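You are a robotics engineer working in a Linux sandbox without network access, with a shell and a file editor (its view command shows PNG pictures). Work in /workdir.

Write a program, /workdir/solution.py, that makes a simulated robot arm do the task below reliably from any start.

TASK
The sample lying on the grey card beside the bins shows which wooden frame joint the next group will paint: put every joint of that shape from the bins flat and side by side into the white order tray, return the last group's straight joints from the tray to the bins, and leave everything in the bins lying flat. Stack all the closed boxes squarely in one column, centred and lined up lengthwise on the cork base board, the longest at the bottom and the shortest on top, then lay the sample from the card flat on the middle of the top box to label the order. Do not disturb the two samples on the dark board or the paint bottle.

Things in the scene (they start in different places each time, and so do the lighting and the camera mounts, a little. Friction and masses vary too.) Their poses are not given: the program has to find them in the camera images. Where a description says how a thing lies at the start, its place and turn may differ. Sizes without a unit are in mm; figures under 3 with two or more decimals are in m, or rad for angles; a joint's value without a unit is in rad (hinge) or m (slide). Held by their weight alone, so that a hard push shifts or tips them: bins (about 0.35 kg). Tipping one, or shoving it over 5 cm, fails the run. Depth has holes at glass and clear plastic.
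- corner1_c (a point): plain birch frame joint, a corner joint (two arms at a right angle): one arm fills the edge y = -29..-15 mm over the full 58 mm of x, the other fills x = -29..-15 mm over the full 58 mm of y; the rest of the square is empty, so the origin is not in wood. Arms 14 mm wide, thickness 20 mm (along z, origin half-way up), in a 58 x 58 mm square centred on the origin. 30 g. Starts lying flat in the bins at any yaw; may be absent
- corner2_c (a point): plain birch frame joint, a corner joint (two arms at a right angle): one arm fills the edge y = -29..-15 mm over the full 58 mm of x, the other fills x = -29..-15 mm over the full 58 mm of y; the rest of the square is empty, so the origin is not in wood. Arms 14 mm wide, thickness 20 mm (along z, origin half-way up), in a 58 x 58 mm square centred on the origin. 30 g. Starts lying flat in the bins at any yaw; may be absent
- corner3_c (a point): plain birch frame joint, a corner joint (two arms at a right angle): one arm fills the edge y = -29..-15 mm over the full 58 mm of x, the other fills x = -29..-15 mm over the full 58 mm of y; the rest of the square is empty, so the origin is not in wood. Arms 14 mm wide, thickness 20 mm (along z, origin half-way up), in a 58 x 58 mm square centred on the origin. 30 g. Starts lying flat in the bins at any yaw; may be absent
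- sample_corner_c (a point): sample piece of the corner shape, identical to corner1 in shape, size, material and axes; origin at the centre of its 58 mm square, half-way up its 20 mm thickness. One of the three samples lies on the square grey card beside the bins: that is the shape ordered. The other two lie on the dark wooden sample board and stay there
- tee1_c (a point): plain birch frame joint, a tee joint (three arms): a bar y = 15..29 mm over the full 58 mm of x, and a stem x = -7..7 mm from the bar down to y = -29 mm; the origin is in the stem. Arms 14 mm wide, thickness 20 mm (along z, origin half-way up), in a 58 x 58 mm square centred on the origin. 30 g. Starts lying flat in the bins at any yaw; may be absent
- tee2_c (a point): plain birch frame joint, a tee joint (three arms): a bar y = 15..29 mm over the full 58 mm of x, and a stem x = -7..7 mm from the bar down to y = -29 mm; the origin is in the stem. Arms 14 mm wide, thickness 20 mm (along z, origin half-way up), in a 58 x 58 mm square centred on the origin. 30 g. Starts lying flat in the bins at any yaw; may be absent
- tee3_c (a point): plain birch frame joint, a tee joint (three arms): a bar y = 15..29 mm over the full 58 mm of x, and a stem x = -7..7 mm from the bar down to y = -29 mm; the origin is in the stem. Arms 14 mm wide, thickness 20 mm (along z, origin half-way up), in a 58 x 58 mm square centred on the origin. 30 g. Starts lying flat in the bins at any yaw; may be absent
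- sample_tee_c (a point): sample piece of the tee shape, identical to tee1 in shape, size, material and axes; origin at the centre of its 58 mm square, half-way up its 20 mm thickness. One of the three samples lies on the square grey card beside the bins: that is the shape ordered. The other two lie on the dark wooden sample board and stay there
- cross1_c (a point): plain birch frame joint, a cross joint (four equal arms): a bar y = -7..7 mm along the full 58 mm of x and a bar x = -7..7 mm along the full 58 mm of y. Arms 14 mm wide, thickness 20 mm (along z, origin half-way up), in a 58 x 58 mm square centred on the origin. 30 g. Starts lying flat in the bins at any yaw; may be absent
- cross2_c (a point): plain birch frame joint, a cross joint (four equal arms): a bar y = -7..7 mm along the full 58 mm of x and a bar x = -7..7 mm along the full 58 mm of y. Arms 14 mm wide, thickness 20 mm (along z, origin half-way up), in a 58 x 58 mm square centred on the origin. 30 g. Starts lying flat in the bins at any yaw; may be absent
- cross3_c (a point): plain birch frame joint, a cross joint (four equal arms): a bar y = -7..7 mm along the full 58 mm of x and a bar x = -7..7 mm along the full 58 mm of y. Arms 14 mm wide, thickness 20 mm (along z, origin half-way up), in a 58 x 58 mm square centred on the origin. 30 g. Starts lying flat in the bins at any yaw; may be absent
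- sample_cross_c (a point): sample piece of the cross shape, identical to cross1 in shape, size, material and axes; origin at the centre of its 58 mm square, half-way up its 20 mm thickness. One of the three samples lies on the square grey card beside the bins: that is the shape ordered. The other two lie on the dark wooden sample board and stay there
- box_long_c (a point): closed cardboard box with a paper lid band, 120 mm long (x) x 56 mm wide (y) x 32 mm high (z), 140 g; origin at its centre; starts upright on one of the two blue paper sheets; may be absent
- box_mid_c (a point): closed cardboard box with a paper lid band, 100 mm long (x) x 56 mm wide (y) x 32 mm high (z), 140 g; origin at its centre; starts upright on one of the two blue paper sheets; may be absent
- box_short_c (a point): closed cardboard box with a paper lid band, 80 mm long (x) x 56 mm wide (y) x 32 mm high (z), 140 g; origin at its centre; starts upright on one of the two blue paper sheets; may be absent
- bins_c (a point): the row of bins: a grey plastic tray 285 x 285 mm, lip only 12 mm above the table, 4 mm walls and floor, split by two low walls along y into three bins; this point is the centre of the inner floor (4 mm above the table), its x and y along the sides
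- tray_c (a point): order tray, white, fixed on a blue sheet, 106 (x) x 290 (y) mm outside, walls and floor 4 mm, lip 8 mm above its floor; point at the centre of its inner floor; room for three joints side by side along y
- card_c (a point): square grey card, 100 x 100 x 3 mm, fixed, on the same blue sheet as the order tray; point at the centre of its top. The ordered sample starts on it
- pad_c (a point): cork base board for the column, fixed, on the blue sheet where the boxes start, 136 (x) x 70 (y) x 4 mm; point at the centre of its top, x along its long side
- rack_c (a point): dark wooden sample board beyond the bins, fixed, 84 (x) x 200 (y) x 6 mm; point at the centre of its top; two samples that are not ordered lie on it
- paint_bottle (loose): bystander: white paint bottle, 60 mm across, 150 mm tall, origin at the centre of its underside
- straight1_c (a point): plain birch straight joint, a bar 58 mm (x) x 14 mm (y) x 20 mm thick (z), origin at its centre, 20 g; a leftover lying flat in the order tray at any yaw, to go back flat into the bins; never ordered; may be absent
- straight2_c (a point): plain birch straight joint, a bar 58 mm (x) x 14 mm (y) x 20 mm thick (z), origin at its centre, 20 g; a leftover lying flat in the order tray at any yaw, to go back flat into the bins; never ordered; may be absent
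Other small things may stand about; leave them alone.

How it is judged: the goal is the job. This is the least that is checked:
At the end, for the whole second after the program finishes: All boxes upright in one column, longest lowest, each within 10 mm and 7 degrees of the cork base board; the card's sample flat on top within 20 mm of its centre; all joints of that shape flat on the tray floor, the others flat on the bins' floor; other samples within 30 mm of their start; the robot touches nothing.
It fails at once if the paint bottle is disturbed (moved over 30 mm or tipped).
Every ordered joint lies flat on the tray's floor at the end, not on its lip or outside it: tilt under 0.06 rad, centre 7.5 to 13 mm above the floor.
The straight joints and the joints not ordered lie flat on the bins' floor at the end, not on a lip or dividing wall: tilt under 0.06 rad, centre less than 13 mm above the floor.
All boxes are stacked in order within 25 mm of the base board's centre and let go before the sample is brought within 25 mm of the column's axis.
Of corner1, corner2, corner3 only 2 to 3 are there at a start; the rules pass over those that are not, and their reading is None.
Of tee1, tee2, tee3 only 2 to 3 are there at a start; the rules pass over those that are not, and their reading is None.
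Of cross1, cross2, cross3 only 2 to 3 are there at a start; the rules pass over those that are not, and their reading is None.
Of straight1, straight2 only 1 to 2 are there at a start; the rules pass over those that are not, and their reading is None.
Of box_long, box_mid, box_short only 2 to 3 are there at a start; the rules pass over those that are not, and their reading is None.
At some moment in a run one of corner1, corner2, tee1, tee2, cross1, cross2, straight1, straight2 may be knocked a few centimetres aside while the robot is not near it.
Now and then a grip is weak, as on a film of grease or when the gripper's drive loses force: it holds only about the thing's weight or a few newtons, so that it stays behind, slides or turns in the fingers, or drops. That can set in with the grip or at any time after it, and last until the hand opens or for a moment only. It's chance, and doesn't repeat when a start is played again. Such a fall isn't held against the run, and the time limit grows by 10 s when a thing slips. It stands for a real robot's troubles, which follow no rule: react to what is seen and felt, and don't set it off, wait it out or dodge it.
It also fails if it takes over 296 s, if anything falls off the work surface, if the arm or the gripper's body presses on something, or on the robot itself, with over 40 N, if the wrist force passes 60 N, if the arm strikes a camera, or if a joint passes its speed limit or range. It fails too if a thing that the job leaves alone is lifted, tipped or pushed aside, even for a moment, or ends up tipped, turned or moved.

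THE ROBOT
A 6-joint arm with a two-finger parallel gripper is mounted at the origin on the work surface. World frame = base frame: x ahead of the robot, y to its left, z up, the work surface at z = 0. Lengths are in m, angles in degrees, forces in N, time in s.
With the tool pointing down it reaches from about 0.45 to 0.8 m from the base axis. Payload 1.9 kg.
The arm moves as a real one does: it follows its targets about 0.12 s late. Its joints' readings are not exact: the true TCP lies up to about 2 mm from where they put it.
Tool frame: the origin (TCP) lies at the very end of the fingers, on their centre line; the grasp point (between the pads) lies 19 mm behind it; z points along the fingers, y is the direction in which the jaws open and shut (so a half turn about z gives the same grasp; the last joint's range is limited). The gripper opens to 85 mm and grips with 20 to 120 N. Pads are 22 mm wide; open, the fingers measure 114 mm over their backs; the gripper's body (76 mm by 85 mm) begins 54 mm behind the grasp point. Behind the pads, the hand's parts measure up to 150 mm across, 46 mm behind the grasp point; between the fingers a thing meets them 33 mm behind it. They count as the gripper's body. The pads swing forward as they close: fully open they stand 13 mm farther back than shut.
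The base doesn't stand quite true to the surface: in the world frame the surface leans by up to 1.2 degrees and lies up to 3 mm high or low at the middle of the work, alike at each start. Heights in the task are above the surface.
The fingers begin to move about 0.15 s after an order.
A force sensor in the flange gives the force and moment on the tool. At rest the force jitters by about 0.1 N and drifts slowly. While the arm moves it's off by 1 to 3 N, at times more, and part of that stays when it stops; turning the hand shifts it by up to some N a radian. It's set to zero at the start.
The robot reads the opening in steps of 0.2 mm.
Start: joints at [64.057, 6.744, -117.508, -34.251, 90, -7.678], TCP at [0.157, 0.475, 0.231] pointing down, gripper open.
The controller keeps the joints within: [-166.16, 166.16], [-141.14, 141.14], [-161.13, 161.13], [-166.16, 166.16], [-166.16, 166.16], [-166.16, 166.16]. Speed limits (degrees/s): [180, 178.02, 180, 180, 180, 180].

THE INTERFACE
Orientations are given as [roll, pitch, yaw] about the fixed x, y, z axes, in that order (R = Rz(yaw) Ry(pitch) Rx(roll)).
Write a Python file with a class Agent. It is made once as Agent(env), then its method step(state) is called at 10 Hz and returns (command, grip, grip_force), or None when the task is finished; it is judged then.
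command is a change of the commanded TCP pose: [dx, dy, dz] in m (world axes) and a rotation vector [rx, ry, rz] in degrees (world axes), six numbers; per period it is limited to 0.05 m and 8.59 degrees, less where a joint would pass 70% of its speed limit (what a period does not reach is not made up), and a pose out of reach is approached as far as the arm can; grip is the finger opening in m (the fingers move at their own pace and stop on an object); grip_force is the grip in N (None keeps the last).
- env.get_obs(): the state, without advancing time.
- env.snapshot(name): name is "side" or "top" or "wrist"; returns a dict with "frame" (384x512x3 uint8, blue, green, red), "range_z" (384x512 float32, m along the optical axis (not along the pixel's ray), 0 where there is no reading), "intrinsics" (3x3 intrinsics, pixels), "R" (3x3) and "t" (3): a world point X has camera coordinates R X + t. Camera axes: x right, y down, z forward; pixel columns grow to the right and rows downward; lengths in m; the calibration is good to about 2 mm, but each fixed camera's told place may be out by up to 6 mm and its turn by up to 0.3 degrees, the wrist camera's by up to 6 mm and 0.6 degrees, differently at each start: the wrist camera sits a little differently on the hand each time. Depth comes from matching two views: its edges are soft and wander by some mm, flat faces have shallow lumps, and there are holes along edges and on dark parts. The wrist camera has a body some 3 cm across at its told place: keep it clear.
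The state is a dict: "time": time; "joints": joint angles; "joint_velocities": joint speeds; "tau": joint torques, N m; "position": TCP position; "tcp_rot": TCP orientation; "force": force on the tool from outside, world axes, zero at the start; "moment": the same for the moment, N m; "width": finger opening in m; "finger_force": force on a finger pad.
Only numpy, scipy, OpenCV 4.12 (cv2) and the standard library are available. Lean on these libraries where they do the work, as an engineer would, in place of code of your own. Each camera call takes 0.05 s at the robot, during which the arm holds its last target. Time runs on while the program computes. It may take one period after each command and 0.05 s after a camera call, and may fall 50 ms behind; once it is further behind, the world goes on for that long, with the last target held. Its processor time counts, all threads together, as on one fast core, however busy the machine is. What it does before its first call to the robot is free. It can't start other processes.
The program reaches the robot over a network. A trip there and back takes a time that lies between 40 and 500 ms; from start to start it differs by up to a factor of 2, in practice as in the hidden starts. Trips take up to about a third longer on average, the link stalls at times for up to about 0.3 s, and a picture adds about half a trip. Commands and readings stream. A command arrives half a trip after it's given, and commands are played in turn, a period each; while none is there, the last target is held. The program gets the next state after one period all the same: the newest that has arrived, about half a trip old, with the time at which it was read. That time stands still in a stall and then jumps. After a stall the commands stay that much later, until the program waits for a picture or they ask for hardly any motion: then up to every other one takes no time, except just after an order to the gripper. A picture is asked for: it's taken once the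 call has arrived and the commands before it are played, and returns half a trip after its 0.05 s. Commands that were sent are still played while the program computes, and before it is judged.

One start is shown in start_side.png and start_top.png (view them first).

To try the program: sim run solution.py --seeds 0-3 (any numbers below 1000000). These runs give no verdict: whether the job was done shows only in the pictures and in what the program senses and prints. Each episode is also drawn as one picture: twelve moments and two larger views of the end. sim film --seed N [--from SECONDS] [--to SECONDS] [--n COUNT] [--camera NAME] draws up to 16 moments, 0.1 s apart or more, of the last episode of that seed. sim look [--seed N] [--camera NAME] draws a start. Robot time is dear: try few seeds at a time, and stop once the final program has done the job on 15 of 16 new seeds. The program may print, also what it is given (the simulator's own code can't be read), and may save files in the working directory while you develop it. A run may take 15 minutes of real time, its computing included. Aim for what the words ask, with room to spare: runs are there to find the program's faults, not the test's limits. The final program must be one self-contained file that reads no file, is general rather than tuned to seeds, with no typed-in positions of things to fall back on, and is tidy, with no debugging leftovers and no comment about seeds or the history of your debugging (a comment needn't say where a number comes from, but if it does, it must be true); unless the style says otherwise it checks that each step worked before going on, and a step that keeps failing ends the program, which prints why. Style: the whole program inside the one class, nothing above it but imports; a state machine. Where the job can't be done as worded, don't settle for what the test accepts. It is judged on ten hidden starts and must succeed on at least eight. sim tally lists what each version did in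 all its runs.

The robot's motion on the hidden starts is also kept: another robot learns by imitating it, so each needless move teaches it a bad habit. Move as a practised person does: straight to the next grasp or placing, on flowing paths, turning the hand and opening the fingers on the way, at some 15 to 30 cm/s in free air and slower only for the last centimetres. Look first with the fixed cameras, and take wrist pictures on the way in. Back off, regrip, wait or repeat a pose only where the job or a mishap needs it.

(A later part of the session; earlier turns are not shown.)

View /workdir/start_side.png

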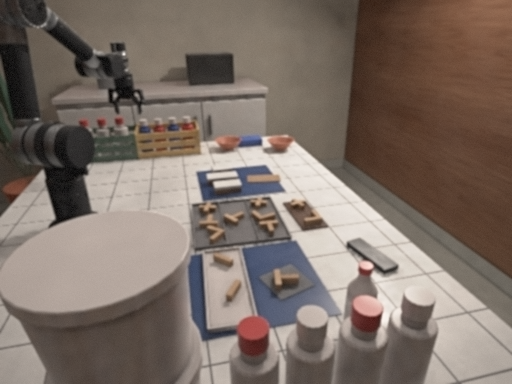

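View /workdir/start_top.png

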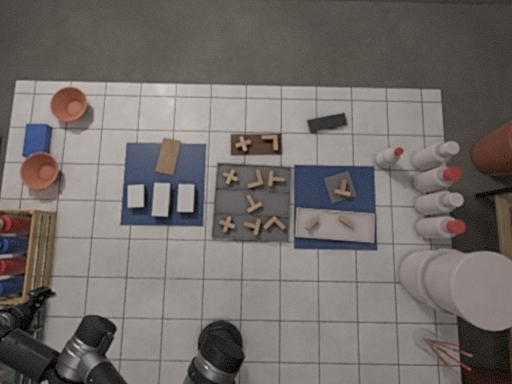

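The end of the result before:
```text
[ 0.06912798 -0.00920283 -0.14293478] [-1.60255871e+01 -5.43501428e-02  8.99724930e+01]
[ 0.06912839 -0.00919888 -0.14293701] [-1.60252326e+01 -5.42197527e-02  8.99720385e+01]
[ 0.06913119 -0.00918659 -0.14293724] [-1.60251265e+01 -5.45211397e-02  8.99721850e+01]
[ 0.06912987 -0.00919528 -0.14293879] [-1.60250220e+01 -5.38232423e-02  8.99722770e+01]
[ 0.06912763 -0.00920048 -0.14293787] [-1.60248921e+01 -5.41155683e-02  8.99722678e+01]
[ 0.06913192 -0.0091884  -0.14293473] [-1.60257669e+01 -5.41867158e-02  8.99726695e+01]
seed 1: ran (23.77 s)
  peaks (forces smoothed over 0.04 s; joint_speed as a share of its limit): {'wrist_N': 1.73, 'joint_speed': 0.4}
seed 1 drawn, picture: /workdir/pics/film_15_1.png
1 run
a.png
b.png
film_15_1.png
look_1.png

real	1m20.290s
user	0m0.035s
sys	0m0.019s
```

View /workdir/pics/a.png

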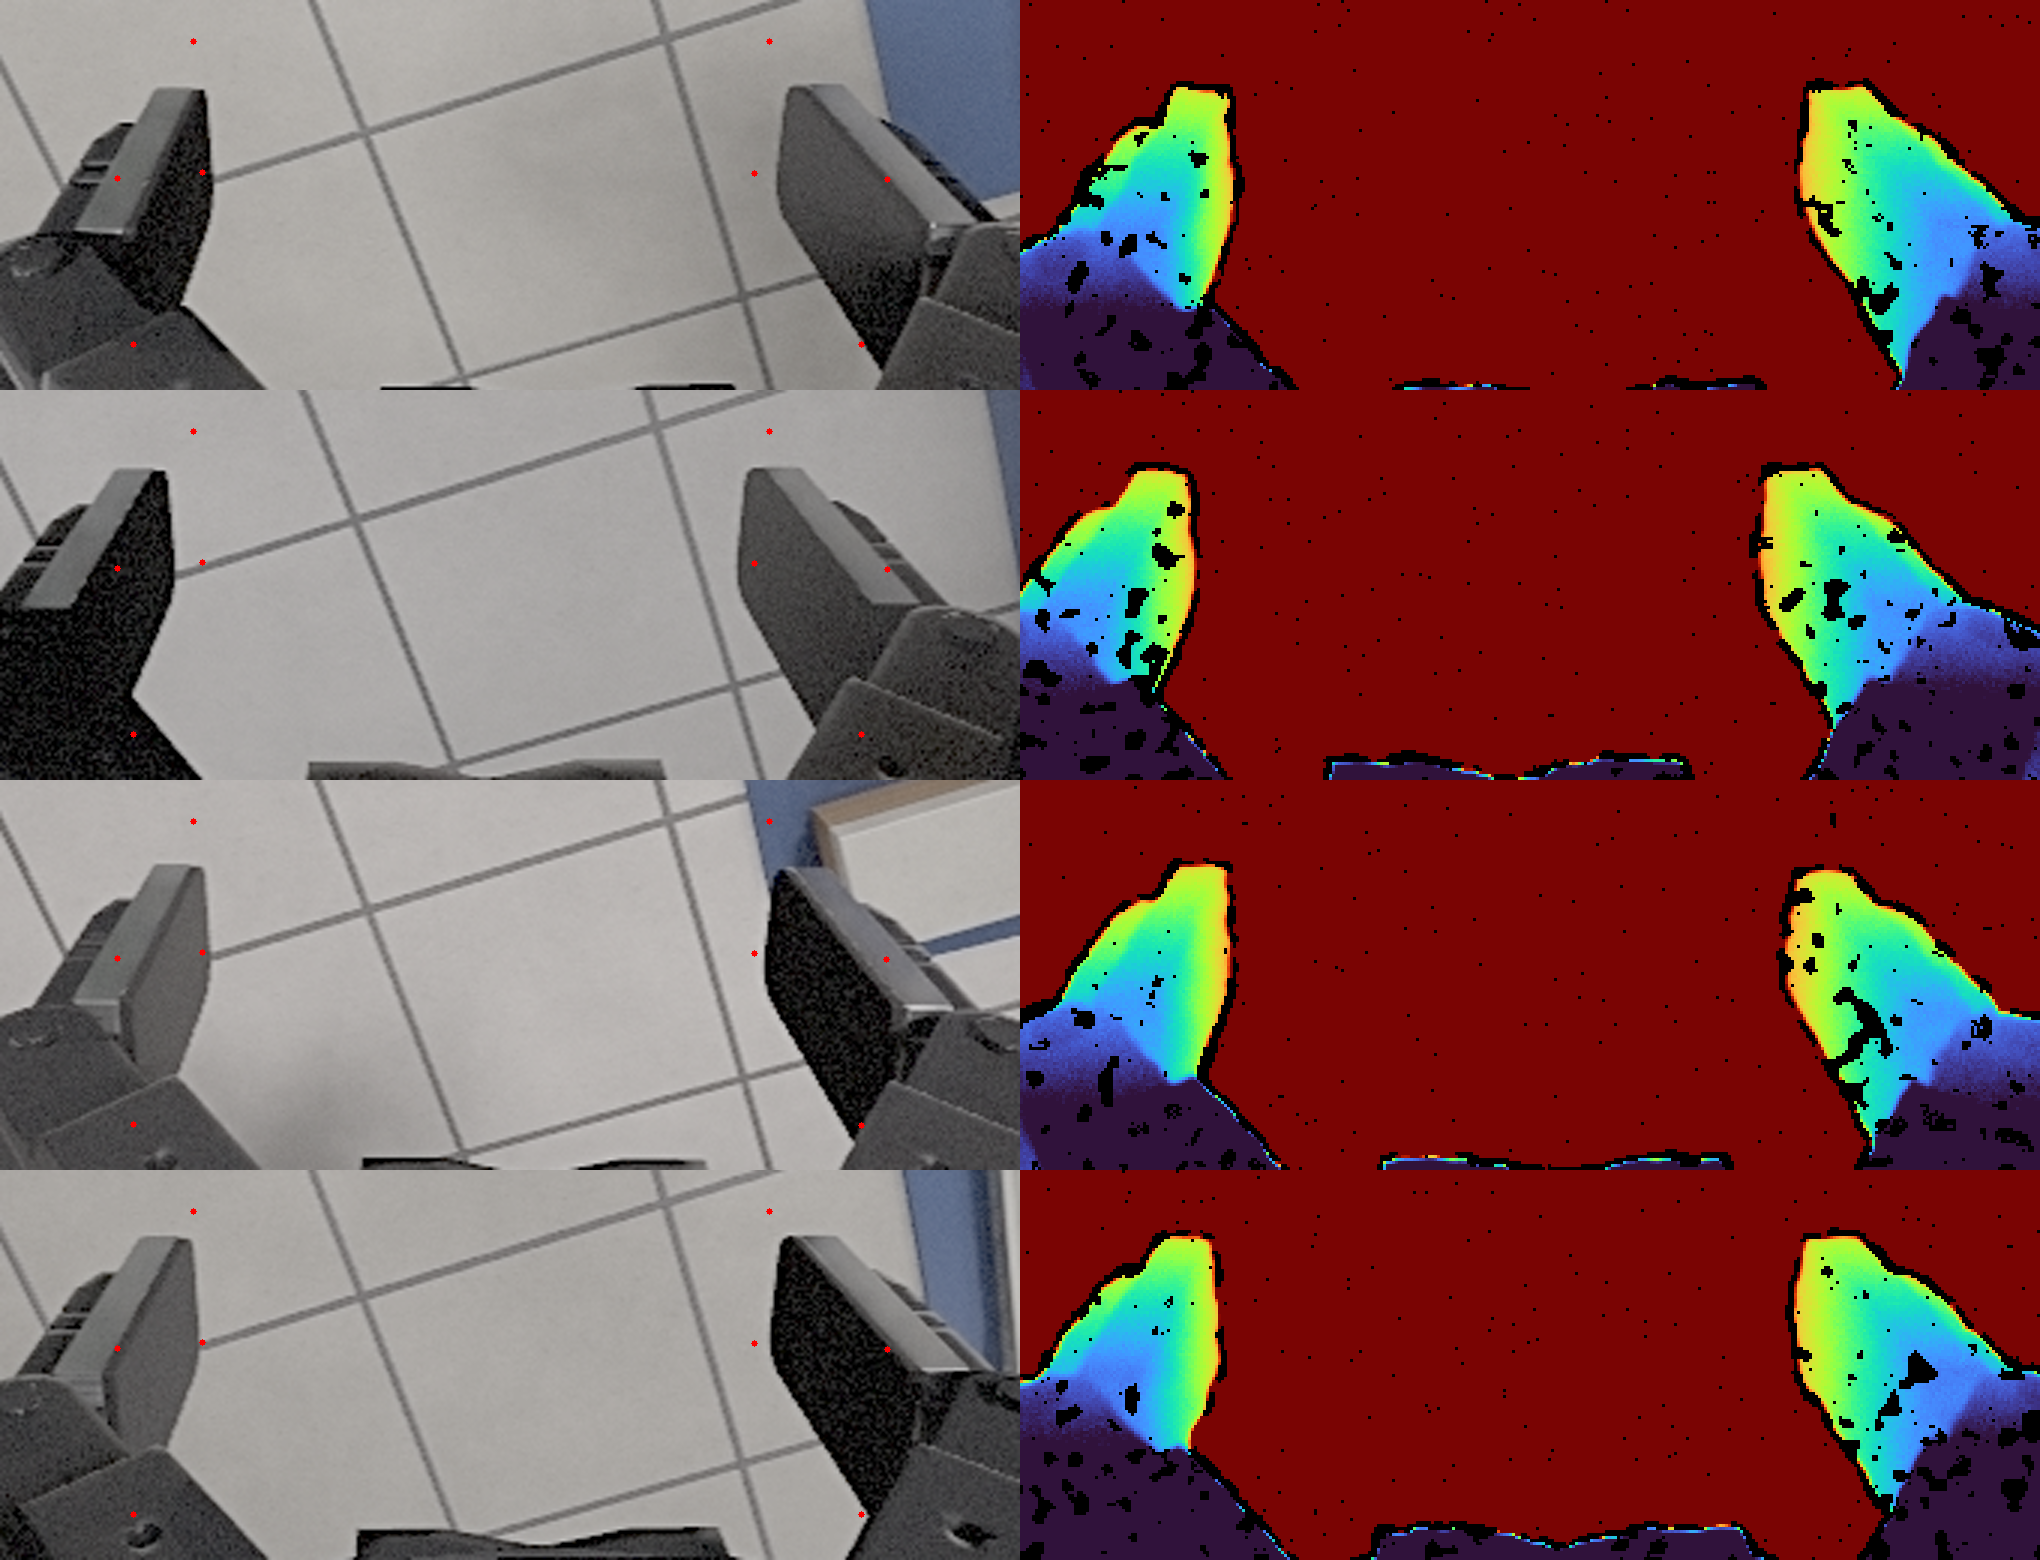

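```bash
cd /workdir; cat > dev/u.py <<'E'
import pickle,glob,cv2,numpy as np
from scipy.spatial.transform import Rotation as Ro
np.set_printoptions(precision=2,suppress=True,linewidth=160)
def pts(s):
    K=s['intrinsics'];z=s['range_z'];v,u=np.mgrid[:384,:512]
    P=np.stack([(u-K[0,2])/K[0,0]*z,(v-K[1,2])/K[1,1]*z,z],-1)
    return (P-s['t'])@s['R']
def heat(a,lo,hi,bad=None):
    h=cv2.applyColorMap(np.clip((a-lo)/(hi-lo)*255,0,255).astype('u1'),cv2.COLORMAP_TURBO)
    if bad is not None:h[bad]=0
    return h
def grid(ims,n):
    ims=list(ims)
    while len(ims)%n: ims.append(ims[0]*0)
    return np.vstack([np.hstack(ims[i:i+n]) for i in range(0,len(ims),n)])
E
cat > dev/v4.py <<'E'
from u import *
fs=sorted(glob.glob('data/start_*.pkl'))
ims=[];rows=[]
for f in fs:
    d=pickle.load(open(f,'rb'));s=d['wrist'];st=d['st']
    Rt=Ro.from_euler('xyz',st['tcp_rot'],degrees=True).as_matrix()
    P=((pts(s)-st['position'])@Rt)[(s['range_z']>0)&(s['range_z']<.2)]*1000
    r=[]
    for sg in(-1,1):
        Q=P[(P[:,1]*sg>25)&(P[:,2]>-42)]
        y=Q[:,1]*sg
        y0=np.percentile(y,15)
        inner=Q[(y<y0+2)]; x1=np.percentile(Q[:,0],90)
        inner=inner[(inner[:,0]<x1-4)&(inner[:,0]>x1-16)]
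        front=Q[(Q[:,0]>x1-3)&(y>y0+2)&(y<y0+6)]
        r+=[np.median(front[:,0]),np.median(inner[:,1]),np.percentile(front[:,2],99),np.percentile(Q[y<y0+2][:,0],3)]
    rows.append(r);print(np.array(r))
    im=np.zeros((400,900,3),'u1')
    for p in P[P[:,2]>-70]:
        for a,b in((p[1]*4+300,-p[2]*4+40),(p[0]*4+750,-p[2]*4+40)):
            if 0<=a<900 and 0<=b<400: im[int(b),int(a)]=255
    ims.append(im)
print(np.mean(rows,0),np.std(rows,0))
cv2.imwrite('pics/a.png',grid(ims[:4],2))
log,pics=pickle.load(open(sorted(glob.glob('data/scan*'))[-1],'rb'))
ims=[]
for p in pics:
    if p['name']=='wrist':
        print(p['tag'],p['st']['time'],p['st']['position']*1000,p['st']['width'],-p['R'].T@p['t']*1000)
        ims.append(np.hstack([p['frame'],heat(pts(p)[...,2],-.01,.045,p['range_z']==0)]))
cv2.imwrite('pics/b.png',grid(ims[1:11],2))
for st,p,y,w in log[:60]: print(round(st['time'],3),st['position']*1000,p if p is None else p*1000,st['tcp_rot'],w,st['width'],st['force'])
E
python3 dev/v4.py
```

View /workdir/pics/a.png

View /workdir/pics/b.png

View /workdir/pics/film_15_1.png

```text
[  6.56 -40.24 -18.73 -14.43   6.85  45.58 -17.87 -13.21]
[  7.22 -46.46 -15.36 -15.47   7.56  39.73 -15.78 -13.25]
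[  5.92 -41.37 -16.41 -15.41   5.49  43.89 -17.28 -14.49]
[ 10.31 -41.91 -18.17 -10.43  10.24  44.03 -18.46 -10.36]
[ 10.8  -42.16 -11.32  -9.36  11.21  43.66 -10.9   -8.65]
[ 14.34 -40.58 -15.84  -5.36  13.79  44.87 -16.39  -7.34]
[  9.88 -40.22 -20.9  -11.82  10.14  45.1  -19.02 -10.36]
[  9.56 -44.08 -16.98 -11.56  10.    41.76 -16.95 -10.  ]
[  8.58 -44.39 -17.61 -11.48   8.37  41.4  -17.7  -12.47]
[  9.68 -39.81 -18.21 -11.13  10.05  45.82 -19.2  -10.58]
[  6.47 -45.65 -13.79 -13.4    6.8   39.59 -11.54 -13.68]
[  5.25 -40.59 -15.63 -15.27   5.05  45.08 -15.07 -14.92]
[ 12.   -42.44 -21.28  -7.86  11.78  42.99 -18.88  -8.75]
[  9.73 -39.22 -18.69 -11.13   9.52  46.38 -18.97 -10.74]
[  9.02 -42.08 -17.07 -11.72   9.06  43.56 -16.72 -11.34] [2.45 2.18 2.55 2.85 2.4  2.11 2.55 2.26]
start 0.2083 [156.58 474.58 230.79] 0.08547 [169.59 543.27 373.64]
move5 2.2667 [480.49 347.08 132.49] 0.085008 [533.57 375.65 278.83]
rest 3.4 [530.1  330.28 120.68] 0.085008 [599.18 339.46 263.61]
move7 4.8333 [576.08 113.46 114.3 ] 0.032109 [641.89 138.82 257.04]
move3 5.3583 [593.65  29.52 112.8 ] 0.032109 [659.32  50.8  256.15]
rest 6.2833 [600.1    0.27 110.56] 0.032109 [669.21   9.48 253.5 ]
rest 8.9333 [600.12   0.27 110.58] 0.032109 [609.33 -68.85 253.52]
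rest 13.3667 [600.05   0.28 110.3 ] 0.032109 [590.9   69.4  253.25]
move5 15.0167 [ 559.89 -223.91  103.44] 0.049896 [ 622.57 -175.6   246.98]
rest 16.1417 [ 550.16 -279.6   100.55] 0.049896 [ 619.26 -270.36  243.53]
rest 17.975 [ 739.8  -280.02   99.88] 0.014091000000000001 [ 808.92 -271.15  242.64]
rest 22.3333 [720.14 350.12 160.57] 0.069993 [789.25 359.3  303.57]
0.0 [156.58 474.58 230.79] None [-179.99    0.07   71.73] 0.085 0.08547 [0. 0. 0.]
0.325 [156.59 474.58 230.79] [158.48 473.85 230.22] [-179.99    0.07   71.73] 0.085 0.08547 [-0.03  0.13 -0.03]
0.425 [156.69 474.55 230.79] [163.93 471.74 228.61] [-179.99    0.07   71.72] 0.085 0.085239 [-0.47  0.47 -0.03]
0.525 [159.89 474.07 231.33] [172.63 468.37 226.03] [179.99  -0.07  71.11] 0.085 0.085008 [-0.54  0.59  0.14]
0.625 [167.24 472.36 230.95] [184.25 463.87 222.58] [179.96  -0.32  69.79] 0.085 0.085008 [0.12 0.84 0.48]
0.725 [177.14 467.82 226.87] [198.45 458.37 218.36] [179.98  -0.18  67.85] 0.085 0.085008 [-0.94  0.15 -1.45]
0.825 [189.88 462.44 222.19] [214.93 451.99 213.48] [179.99  -0.08  65.38] 0.085 0.085008 [-0.64  0.7  -0.26]
0.925 [205.06 456.46 217.44] [233.35 444.86 208.01] [180.    -0.04  62.47] 0.085 0.085008 [-1.42  0.8  -0.49]
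1.017 [220.74 450.42 212.83] [253.4  437.1  202.06] [180.    -0.04  59.47] 0.085 0.085008 [-0.63 -0.64  0.61]
1.125 [241.2  442.5  206.79] [274.74 428.84 195.73] [180.    -0.04  55.54] 0.085 0.085008 [-0.61  0.3  -0.23]
1.217 [259.86 435.2  201.19] [297.05 420.2  189.11] [-180.     -0.03   51.95] 0.085 0.085008 [-1.22  0.03  0.54]
1.317 [280.58 425.87 193.51] [320.01 411.31 182.3 ] [180.     0.14  47.81] 0.085 0.085008 [-1.38 -0.35  1.38]
1.417 [302.01 416.2  185.46] [343.29 402.29 175.39] [179.98   0.34  43.5 ] 0.085 0.085008 [-1.18 -0.02 -0.5 ]
1.525 [326.82 406.67 178.2 ] [366.58 393.28 168.48] [179.97   0.33  38.72] 0.085 0.085008 [-1.   -0.24  0.2 ]
1.617 [346.84 398.88 172.23] [389.54 384.39 161.67] [179.96   0.33  34.88] 0.085 0.085008 [-2.75  1.41 -0.38]
1.717 [369.39 390.18 165.61] [411.85 375.75 155.05] [179.95   0.32  30.51] 0.085 0.085008 [-3.03 -0.46 -0.13]
1.817 [392.04 381.38 158.81] [433.19 367.48 148.72] [179.94   0.33  26.15] 0.085 0.085008 [-2.96  0.15  0.5 ]
1.925 [415.86 372.08 151.64] [453.23 359.72 142.78] [179.92   0.34  21.56] 0.085 0.085008 [-2.04  0.1   0.64]
2.025 [436.77 363.92 145.35] [471.65 352.59 137.31] [179.9    0.34  17.53] 0.085 0.085008 [-2.78 -0.1  -0.31]
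2.125 [456.33 356.3  139.48] [488.13 346.21 132.42] [179.89   0.34  13.77] 0.085 0.085008 [-3.71  0.43  0.14]
2.367 [487.13 345.   131.06] [502.34 340.71 128.21] [179.93   0.19   8.15] 0.085 0.085008 [-3.61  0.25 -0.54]
2.458 [494.   343.75 131.27] [513.95 336.21 124.76] [-179.97   -0.07    6.77] 0.085 0.085008 [-5.01  0.12 -0.25]
2.558 [506.68 340.09 128.86] [522.65 332.84 122.18] [-179.91   -0.22    4.57] 0.085 0.085008 [-3.38  0.98 -0.29]
2.658 [516.66 335.73 124.73] [528.11 330.73 120.56] [-179.97   -0.08    2.65] 0.085 0.085008 [-3.83 -0.16  0.24]
2.758 [524.09 332.49 122.03] [530. 330. 120.] [-180.     -0.01    1.18] 0.085 0.085008 [-4.01 -0.03  0.32]
2.858 [528.5  330.73 120.79] [530. 330. 120.] [-180.     -0.01    0.35] 0.085 0.085008 [-3.83  0.47 -0.58]
2.967 [529.95 330.22 120.54] [530. 330. 120.] [-179.99   -0.01    0.05] 0.085 0.085008 [-4.67  0.41  0.07]
3.05 [530.02 330.24 120.6 ] [530. 330. 120.] [-179.99   -0.01    0.02] 0.085 0.085008 [-4.59  0.39  0.16]
3.167 [530.02 330.25 120.59] [530. 330. 120.] [-180.     -0.01    0.01] 0.085 0.085008 [-4.89  0.32  0.14]
3.258 [530.07 330.26 120.64] [530. 330. 120.] [-179.99   -0.01    0.  ] 0.085 0.085008 [-4.4   0.42  0.23]
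3.6 [530.11 330.29 120.69] [530.56 327.35 119.92] [-179.99   -0.01    0.  ] 0.032 0.085008 [-4.59  0.57 -0.12]
3.708 [530.61 329.49 120.69] [532.16 319.8  119.69] [-179.99   -0.01   -0.08] 0.032 0.085008 [-4.48  1.04 -0.66]
3.817 [531.89 325.   119.5 ] [534.68 307.92 119.33] [179.94   0.13  -0.04] 0.032 0.07161000000000001 [-3.56  1.73 -0.75]
3.9 [532.7  317.31 117.72] [538.   292.28 118.86] [179.87   0.28  -0.02] 0.032 0.059829 [-4.71  1.04  0.14]
4.017 [535.84 301.98 117.89] [541.99 273.47 118.29] [179.91   0.2    0.  ] 0.032 0.042273 [-4.52  1.35 -0.37]
4.117 [539.71 285.08 118.38] [546.53 252.06 117.64] [179.96   0.1   -0.01] 0.032 0.032109 [-3.41  0.43  0.59]
4.217 [544.   265.27 118.15] [551.5  228.63 116.93] [179.98   0.07  -0.03] 0.032 0.032109 [-4.35  0.23 -0.39]
4.317 [548.68 243.18 117.49] [556.78 203.75 116.17] [179.98   0.07  -0.04] 0.032 0.032109 [-3.5   0.48 -0.1 ]
4.408 [553.3  221.33 116.83] [562.24 178.01 115.39] [179.98   0.08  -0.04] 0.032 0.032109 [-4.24  0.9   1.05]
4.517 [559.02 194.18 116.02] [567.76 151.99 114.61] [179.98   0.08  -0.05] 0.032 0.032109 [-3.51  1.05  0.21]
4.617 [564.44 168.38 115.25] [573.22 126.25 113.83] [179.99   0.08  -0.06] 0.032 0.032109 [-3.83  0.29  0.11]
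4.708 [569.42 144.63 114.53] [578.5  101.37 113.07] [179.99   0.08  -0.07] 0.032 0.032109 [-2.93 -0.38 -0.96]
4.933 [578.62 101.35 114.56] [583.47  77.94 112.36] [-180.     -0.05   -0.31] 0.032 0.032109 [-4.53  0.69 -0.2 ]
5.033 [580.53  89.68 114.37] [588.01  56.53 111.71] [-180.     -0.04    0.1 ] 0.032 0.032109 [-4.22  1.31  0.99]
5.133 [583.79  69.81 113.08] [592.    37.72 111.14] [180.     0.04   0.1 ] 0.032 0.032109 [-3.16  0.46  0.23]
5.225 [587.95  52.12 112.89] [595.32  22.08 110.67] [180.    -0.07   0.05] 0.032 0.032109 [-3.67  1.29  0.02]
5.45 [595.13  22.82 112.05] [597.84  10.2  110.31] [179.99  -0.14  -0.13] 0.032 0.032109 [-4.27 -0.3   0.07]
5.558 [596.42  16.74 111.39] [599.44   2.65 110.08] [180.    -0.06   0.09] 0.032 0.032109 [-3.34  0.79  0.2 ]
5.658 [598.56   7.96 111.05] [600.   0. 110.] [179.99  -0.05   0.05] 0.032 0.032109 [-4.11  0.37  0.05]
5.758 [599.77   2.15 110.7 ] [600.   0. 110.] [180.    -0.03  -0.02] 0.032 0.032109 [-3.91  0.06  0.17]
5.85 [600.03   0.39 110.52] [600.   0. 110.] [180.    -0.01  -0.03] 0.032 0.032109 [-4.02  0.03  0.04]
5.958 [600.04   0.28 110.51] [600.   0. 110.] [-180.   -0.   -0.] 0.032 0.032109 [-4.09  0.32  0.14]
6.058 [600.06   0.28 110.52] [600.   0. 110.] [180.  -0.   0.] 0.032 0.032109 [-4.22  0.1  -0.12]
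6.15 [600.08   0.28 110.55] [600.   0. 110.] [180.  -0.   0.] 0.032 0.032109 [-4.3   0.32  0.12]
6.5 [600.12   0.27 110.57] [600.   0. 110.] [-180.     -0.01    0.  ] 0.032 0.032109 [-4.41  0.3   0.14]
6.6 [600.12   0.27 110.58] [600.   0. 110.] [180.    -0.01  -0.22] 0.032 0.032109 [-4.06  0.49 -0.1 ]
6.7 [600.12   0.27 110.57] [600.   0. 110.] [180.    -0.01  -1.77] 0.032 0.032109 [-4.82  0.08  0.47]
6.8 [600.12   0.27 110.58] [600.   0. 110.] [-180.     -0.01   -4.32] 0.032 0.032109 [-3.96  1.03 -0.65]
6.9 [600.12   0.27 110.58] [600.   0. 110.] [-180.     -0.01   -7.98] 0.032 0.032109 [-4.18  0.85 -0.55]
6.992 [600.12   0.27 110.58] [600.   0. 110.] [-180.     -0.01  -12.17] 0.032 0.032109 [-3.91  1.08  0.13]
```

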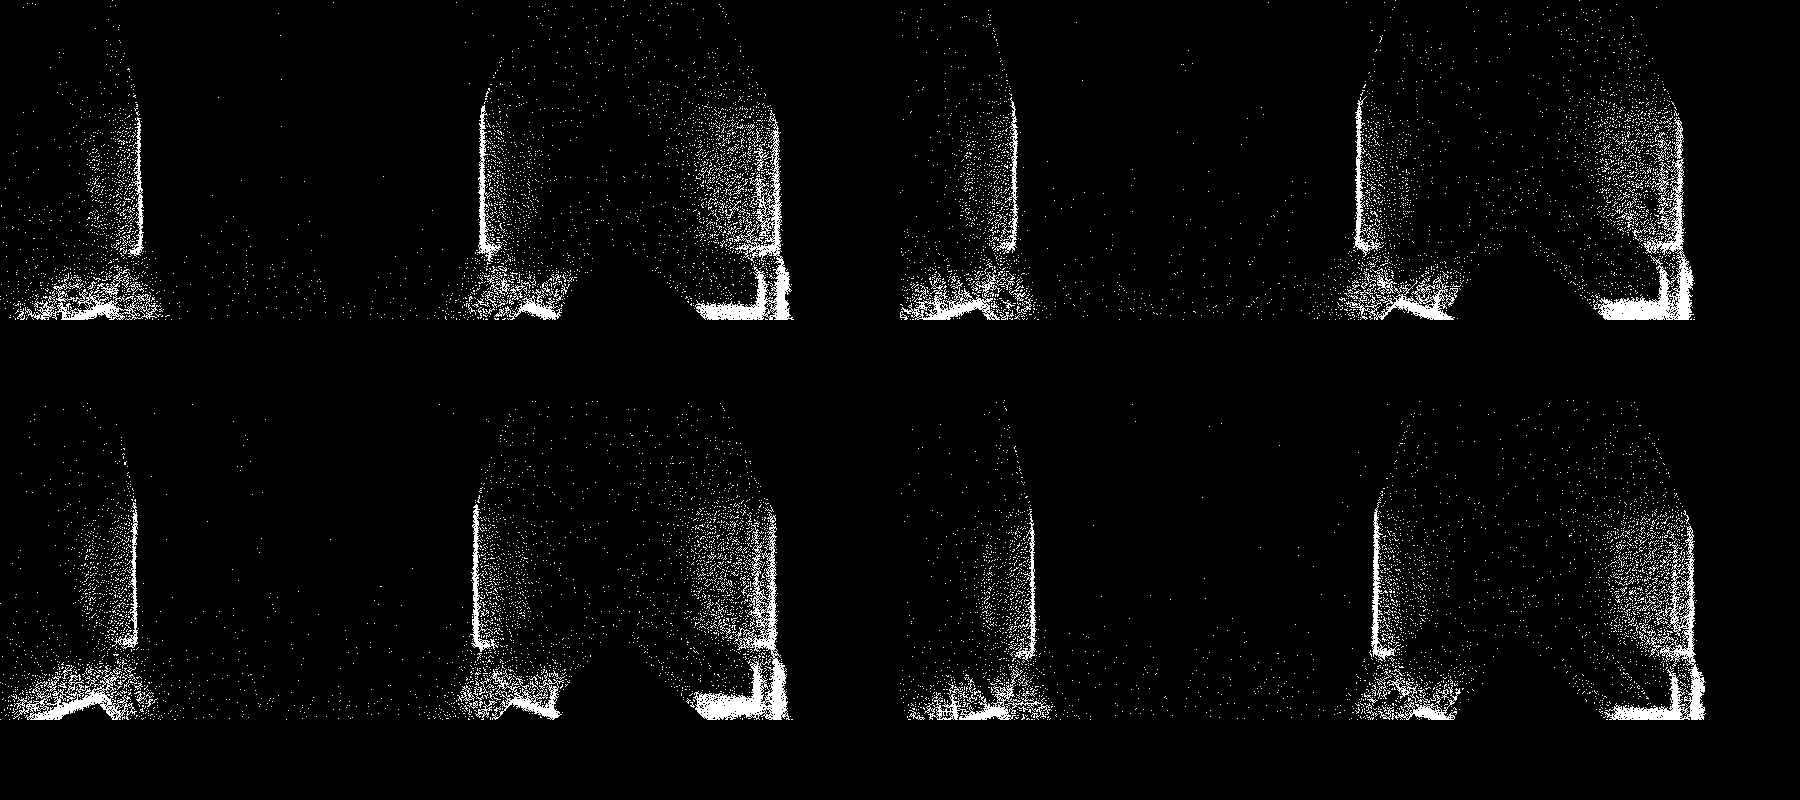

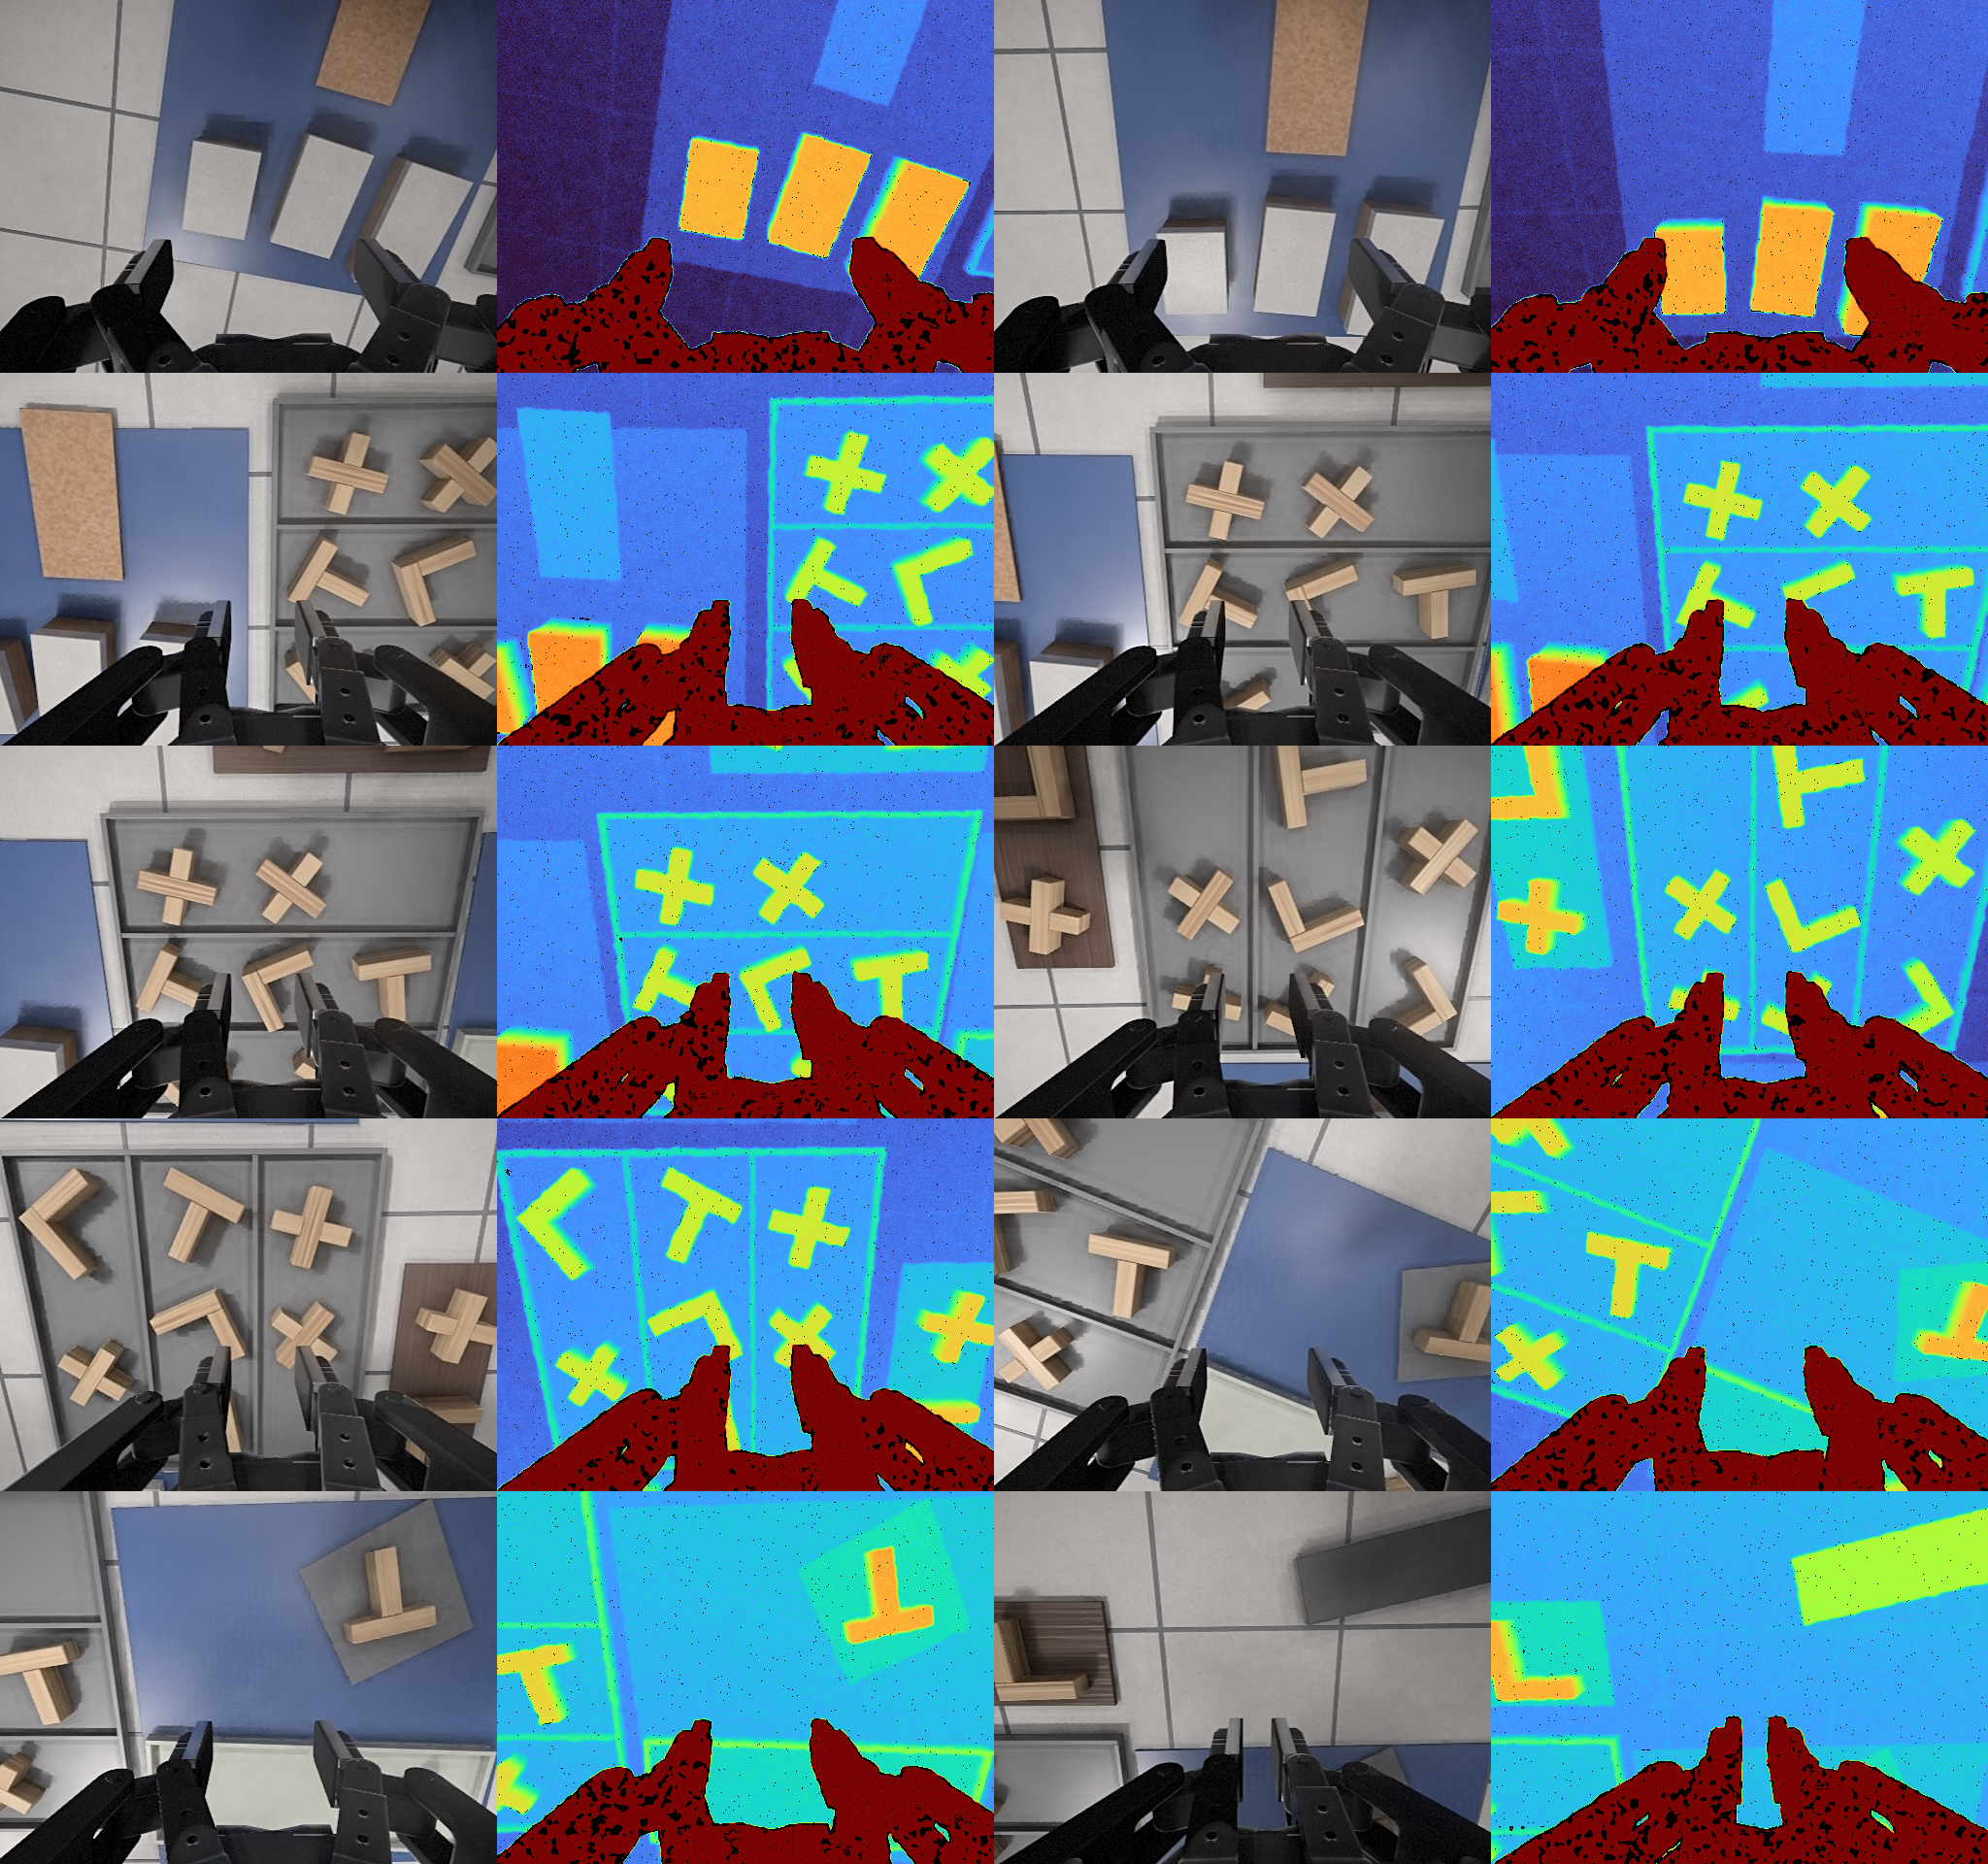

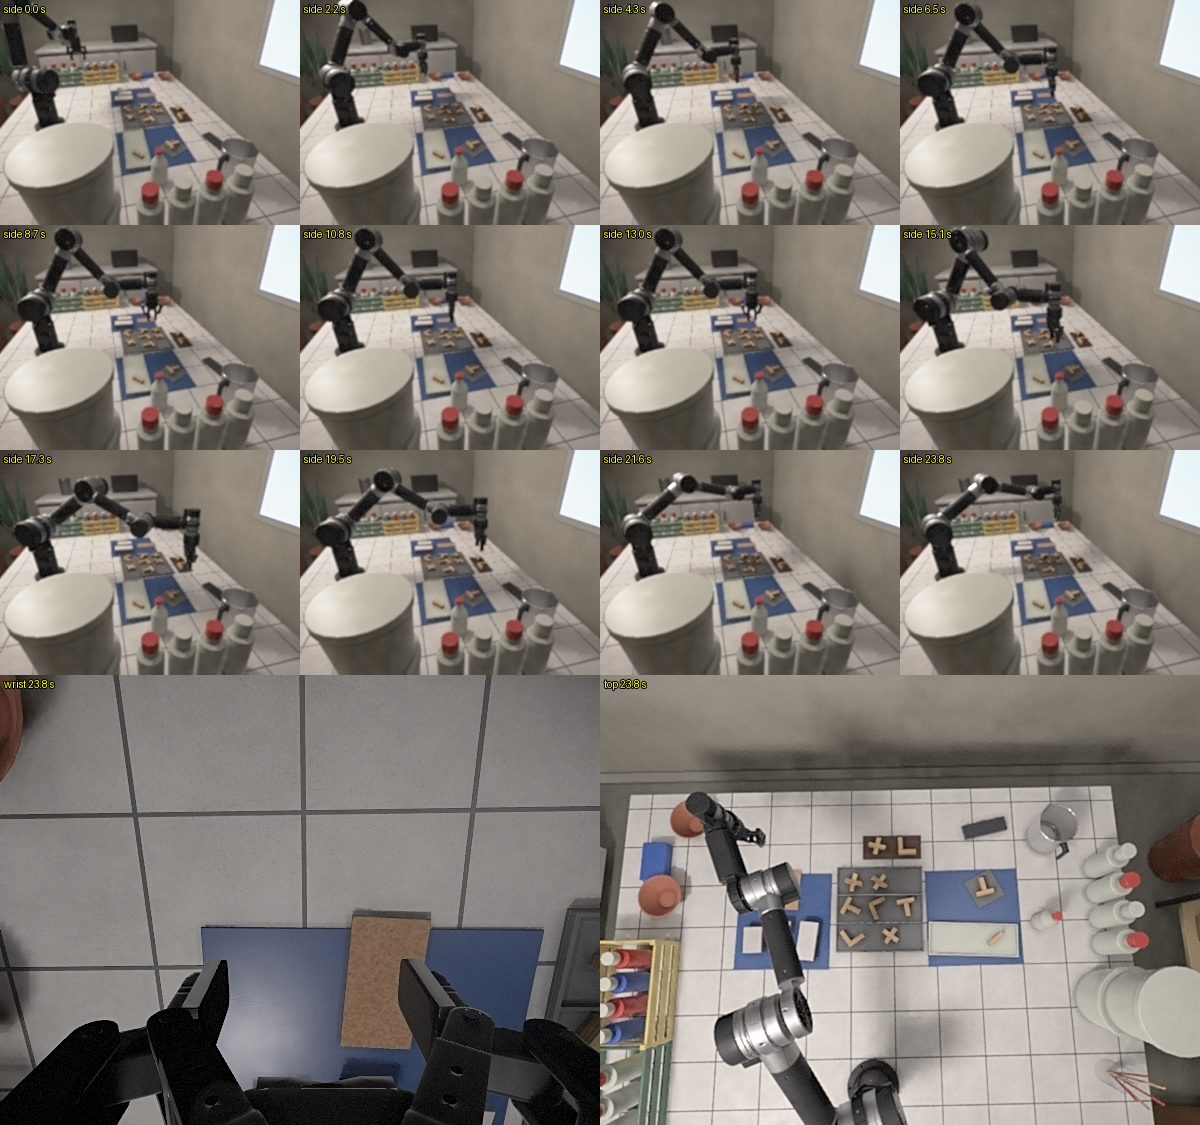

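```bash
cd /workdir; cat > dev/v5.py <<'E'
from u import *
from scipy.optimize import least_squares
log,pics=pickle.load(open(sorted(glob.glob('data/scan*'))[-1],'rb'))
q=np.radians([l[0]['joints'] for l in log]);p=np.array([l[0]['position'] for l in log])
r=p[:,0]*np.cos(q[:,0])+p[:,1]*np.sin(q[:,0]); s=-p[:,0]*np.sin(q[:,0])+p[:,1]*np.cos(q[:,0])
print('side',s.mean(),s.std())
a=q[:,1];b=q[:,1]-q[:,2];c=b+q[:,3]-np.pi/2
E=lambda t:np.exp(-1j*t)
A=np.stack([np.ones_like(a),E(a),E(b),E(c)-1],1)
co,res,*_=np.linalg.lstsq(A,r+1j*p[:,2],rcond=None);print([ (round(x.real,4),round(x.imag,4),round(abs(x),4)) for x in co],res)
print(np.degrees(q).min(0),np.degrees(q).max(0))
for z in (0,.1,.15,.2,.25): print(z,np.hypot(co[0].real+np.sqrt((abs(co[1])+abs(co[2]))**2-(z-co[0].imag)**2),s.mean()))
for l in log[::12]: print(l[0]['position']*1000,l[0]['joints'],l[0]['force'])
def plane(P):
    k=np.abs(P[:,2]-np.median(P[:,2]))<.02
    for t in(.01,.006,.005,.005,.005):
        A=np.c_[P[:,0]-.6,P[:,1],np.ones(len(P))];c=np.linalg.lstsq(A[k],P[k,2],rcond=None)[0];e=P[:,2]-A@c;k=np.abs(e)<t
    return c,e[k].std()
for f in sorted(glob.glob('data/start_*.pkl')):
    d=pickle.load(open(f,'rb'));P=pts(d['top']);k=(P[...,0]>.25)&(P[...,0]<1)&(np.abs(P[...,1])<.65)&(d['top']['range_z']>0)&(d['top']['frame'][...,2]>130)
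    c,e=plane(P[k]);P=pts(d['wrist']);c2,e2=plane(P[d['wrist']['range_z']>.3])
    print(np.degrees(c[:2]),round(c[2]*1000,1),round(e*1000,1),np.degrees(c2[:2]),round((c2[2]+c2[0]*-.45+c2[1]*.5)*1000,1))
# heights in wrist pictures
W=[p for p in pics if p['name']=='wrist']
for i,spots in ((5,dict(table=(50,30),sheet=(40,200),binf=(400,140),table2=(160,30),rack=(350,10),lip=(300,72),div=(300,195))),(9,dict(sheet=(250,150),card=(450,120),tray=(280,300),table=(85,300),binf=(30,110),lip=(280,250))),(2,dict(table=(80,100),sheet=(200,100),pad=(320,100),box=(300,270),table2=(500,150)))):
    P=pts(W[i])
    for n,(u,v) in spots.items():
        Q=P[v-2:v+3,u-4:u+5].reshape(-1,3); print(i,n,np.median(Q,0)*1000,np.percentile(Q[:,2],85)*1000,W[i]['frame'][v,u])
E
python3 dev/v5.py
```

```text
side 0.06682062083721861 1.3321561325786409e-06
[(np.float64(0.2138), np.float64(0.04), np.float64(0.2175)), (np.float64(0.0), np.float64(0.3571), np.float64(0.3571)), (np.float64(-0.0), np.float64(0.2902), np.float64(0.2902)), (np.float64(0.2138), np.float64(-0.2235), np.float64(0.3093))] [0.]
[ -33.16    6.77 -119.64  -52.47   90.    -96.37] [ 64.06  60.1  -45.95 -13.83  90.    83.62]
0 0.862313725427655
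0.1 0.8607730947291543
0.15 0.8541663781311607
0.2 0.8435291422919281
0.25 0.8286516654993198
[156.58 474.58 230.79] [  64.06    6.77 -117.54  -34.24   90.     -7.68] [0. 0. 0.]
[302.01 416.2  185.46] [  46.57   14.08 -119.39  -43.13   90.      3.07] [-1.18 -0.02 -0.5 ]
[524.09 332.49 122.03] [  26.21   34.86 -101.79  -46.67   90.     25.03] [-4.01 -0.03  0.32]
[544.   265.27 118.15] [  19.66   33.62 -105.38  -48.92   90.     19.69] [-4.35  0.23 -0.39]
[598.56   7.96 111.05] [  -5.65   33.82 -107.29  -51.16   90.     -5.7 ] [-4.11  0.37  0.05]
[600.12   0.27 110.58] [  -6.37   34.04 -106.92  -50.96   90.     11.12] [-5.    1.32 -0.08]
[600.12   0.27 110.58] [  -6.37   34.04 -106.92  -50.96   90.     81.08] [-5.39  5.09  0.53]
[600.05   0.28 110.3 ] [  -6.37   34.06 -106.92  -50.96   90.     73.59] [-5.12  5.12  0.68]
[600.05   0.28 110.31] [  -6.37   34.06 -106.92  -50.96   90.      2.05] [-4.35  1.36  0.46]
[600.05   0.28 110.3 ] [  -6.37   34.06 -106.92  -50.96   90.    -75.88] [ 0.11  0.79 -0.35]
[600.05   0.28 110.31] [  -6.37   34.06 -106.92  -50.96   90.    -96.37] [1.26 1.45 0.39]
[ 567.22 -179.71  104.38] [ -24.03   34.31 -108.23  -52.47   90.    -56.17] [-1.06 -0.79  0.11]
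[ 550.18 -279.61  100.52] [ -33.16   37.13 -103.45  -50.58   90.    -33.17] [-4.63  0.43 -0.18]
[ 737.86 -283.6    99.57] [-25.87  60.01 -54.19 -24.21  90.   -25.59] [-3.34 -0.1  -0.17]
[ 738.06 -212.13  106.99] [-21.03  55.56 -62.16 -27.7   90.   -21.03] [-4.07 -0.16 -0.16]
[727.98  69.18 132.23] [  0.19  47.82 -72.73 -30.54  90.     0.16] [-4.41  0.69  0.39]
[720.57 320.22 160.76] [ 19.1   55.15 -51.82 -17.33  90.    19.04] [-4.32  0.18  0.24]
[ 0.41 -0.66] -1.7 2.3 [-0.18 -0.52] -10.5
[ 0.31 -0.51] 0.7 2.4 [ 0.06 -0.71] -12.8
[ 0.54 -0.7 ] 4.0 2.4 [ 0.65 -0.57] -10.6
[ 0.44 -0.9 ] 6.0 2.3 [ 0.   -0.72] -9.8
[ 0.41 -0.63] -9.9 2.4 [ 0.14 -0.72] -17.6
[ 0.37 -0.67] -8.0 2.4 [ 0.26 -0.58] -14.3
[ 0.5  -0.85] -3.2 2.3 [ 0.  -0.7] -6.6
[ 0.71 -0.77] -3.9 2.3 [ 0.19 -0.96] -11.3
[ 0.43 -0.81] 0.0 2.4 [ 0.6  -0.78] -11.2
[ 0.5  -0.76] -5.7 2.4 [ 0.45 -0.31] -10.4
[ 0.41 -0.49] -7.3 2.4 [ 0.16 -0.55] -13.2
[ 0.31 -0.76] 1.7 2.4 [ 0.63 -0.82] -14.1
[ 0.56 -0.59] -7.9 2.3 [ 0.24 -0.58] -7.5
[ 0.8 -0.6] 0.7 2.3 [ 0.59 -0.38] -9.5
5 table [716.91 163.59  -2.25] -1.3349281579439056 [191 194 198]
5 sheet [586.08 194.59  -0.06] 0.44130003767381115 [159 118 101]
5 binf [ 637.07 -101.49    2.57] 3.3231447254994797 [131 129 130]
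5 table2 [716.83  82.38  -1.7 ] -0.8024694145546617 [195 198 202]
5 rack [728.54 -54.29   4.54] 5.48324224846674 [69 75 89]
5 lip [687.03 -19.88   9.87] 10.795936120379226 [127 126 128]
5 div [593.36 -23.56   7.95] 8.839818080460212 [138 139 142]
9 sheet [ 580.94 -263.29    4.03] 4.588081001978518 [153 111  92]
9 card [ 604.27 -409.17    8.85] 24.764634544919534 [85 87 92]
9 tray [ 450.83 -288.43    6.76] 7.5175746087671875 [184 193 193]
9 table [ 449.28 -117.25    3.47] 6.834010643661039 [205 205 208]
9 binf [ 610.37 -102.      4.51] 5.1846106820840125 [144 142 143]
9 lip [ 496.83 -287.77    3.3 ] 3.741959702618742 [97 73 62]
2 table [597.22 487.84  -7.46] -6.9583178646856405 [174 176 180]
2 sheet [597.31 387.67  -4.26] -3.320479621244219 [127  90  74]
2 pad [597.39 290.88   0.22] 0.8339689666102756 [102 127 160]
2 box [460.75 305.42  28.19] 28.515082637497404 [179 183 188]
2 table2 [556.22 133.28  -6.49] -5.89042456239379 [148 149 152]
```

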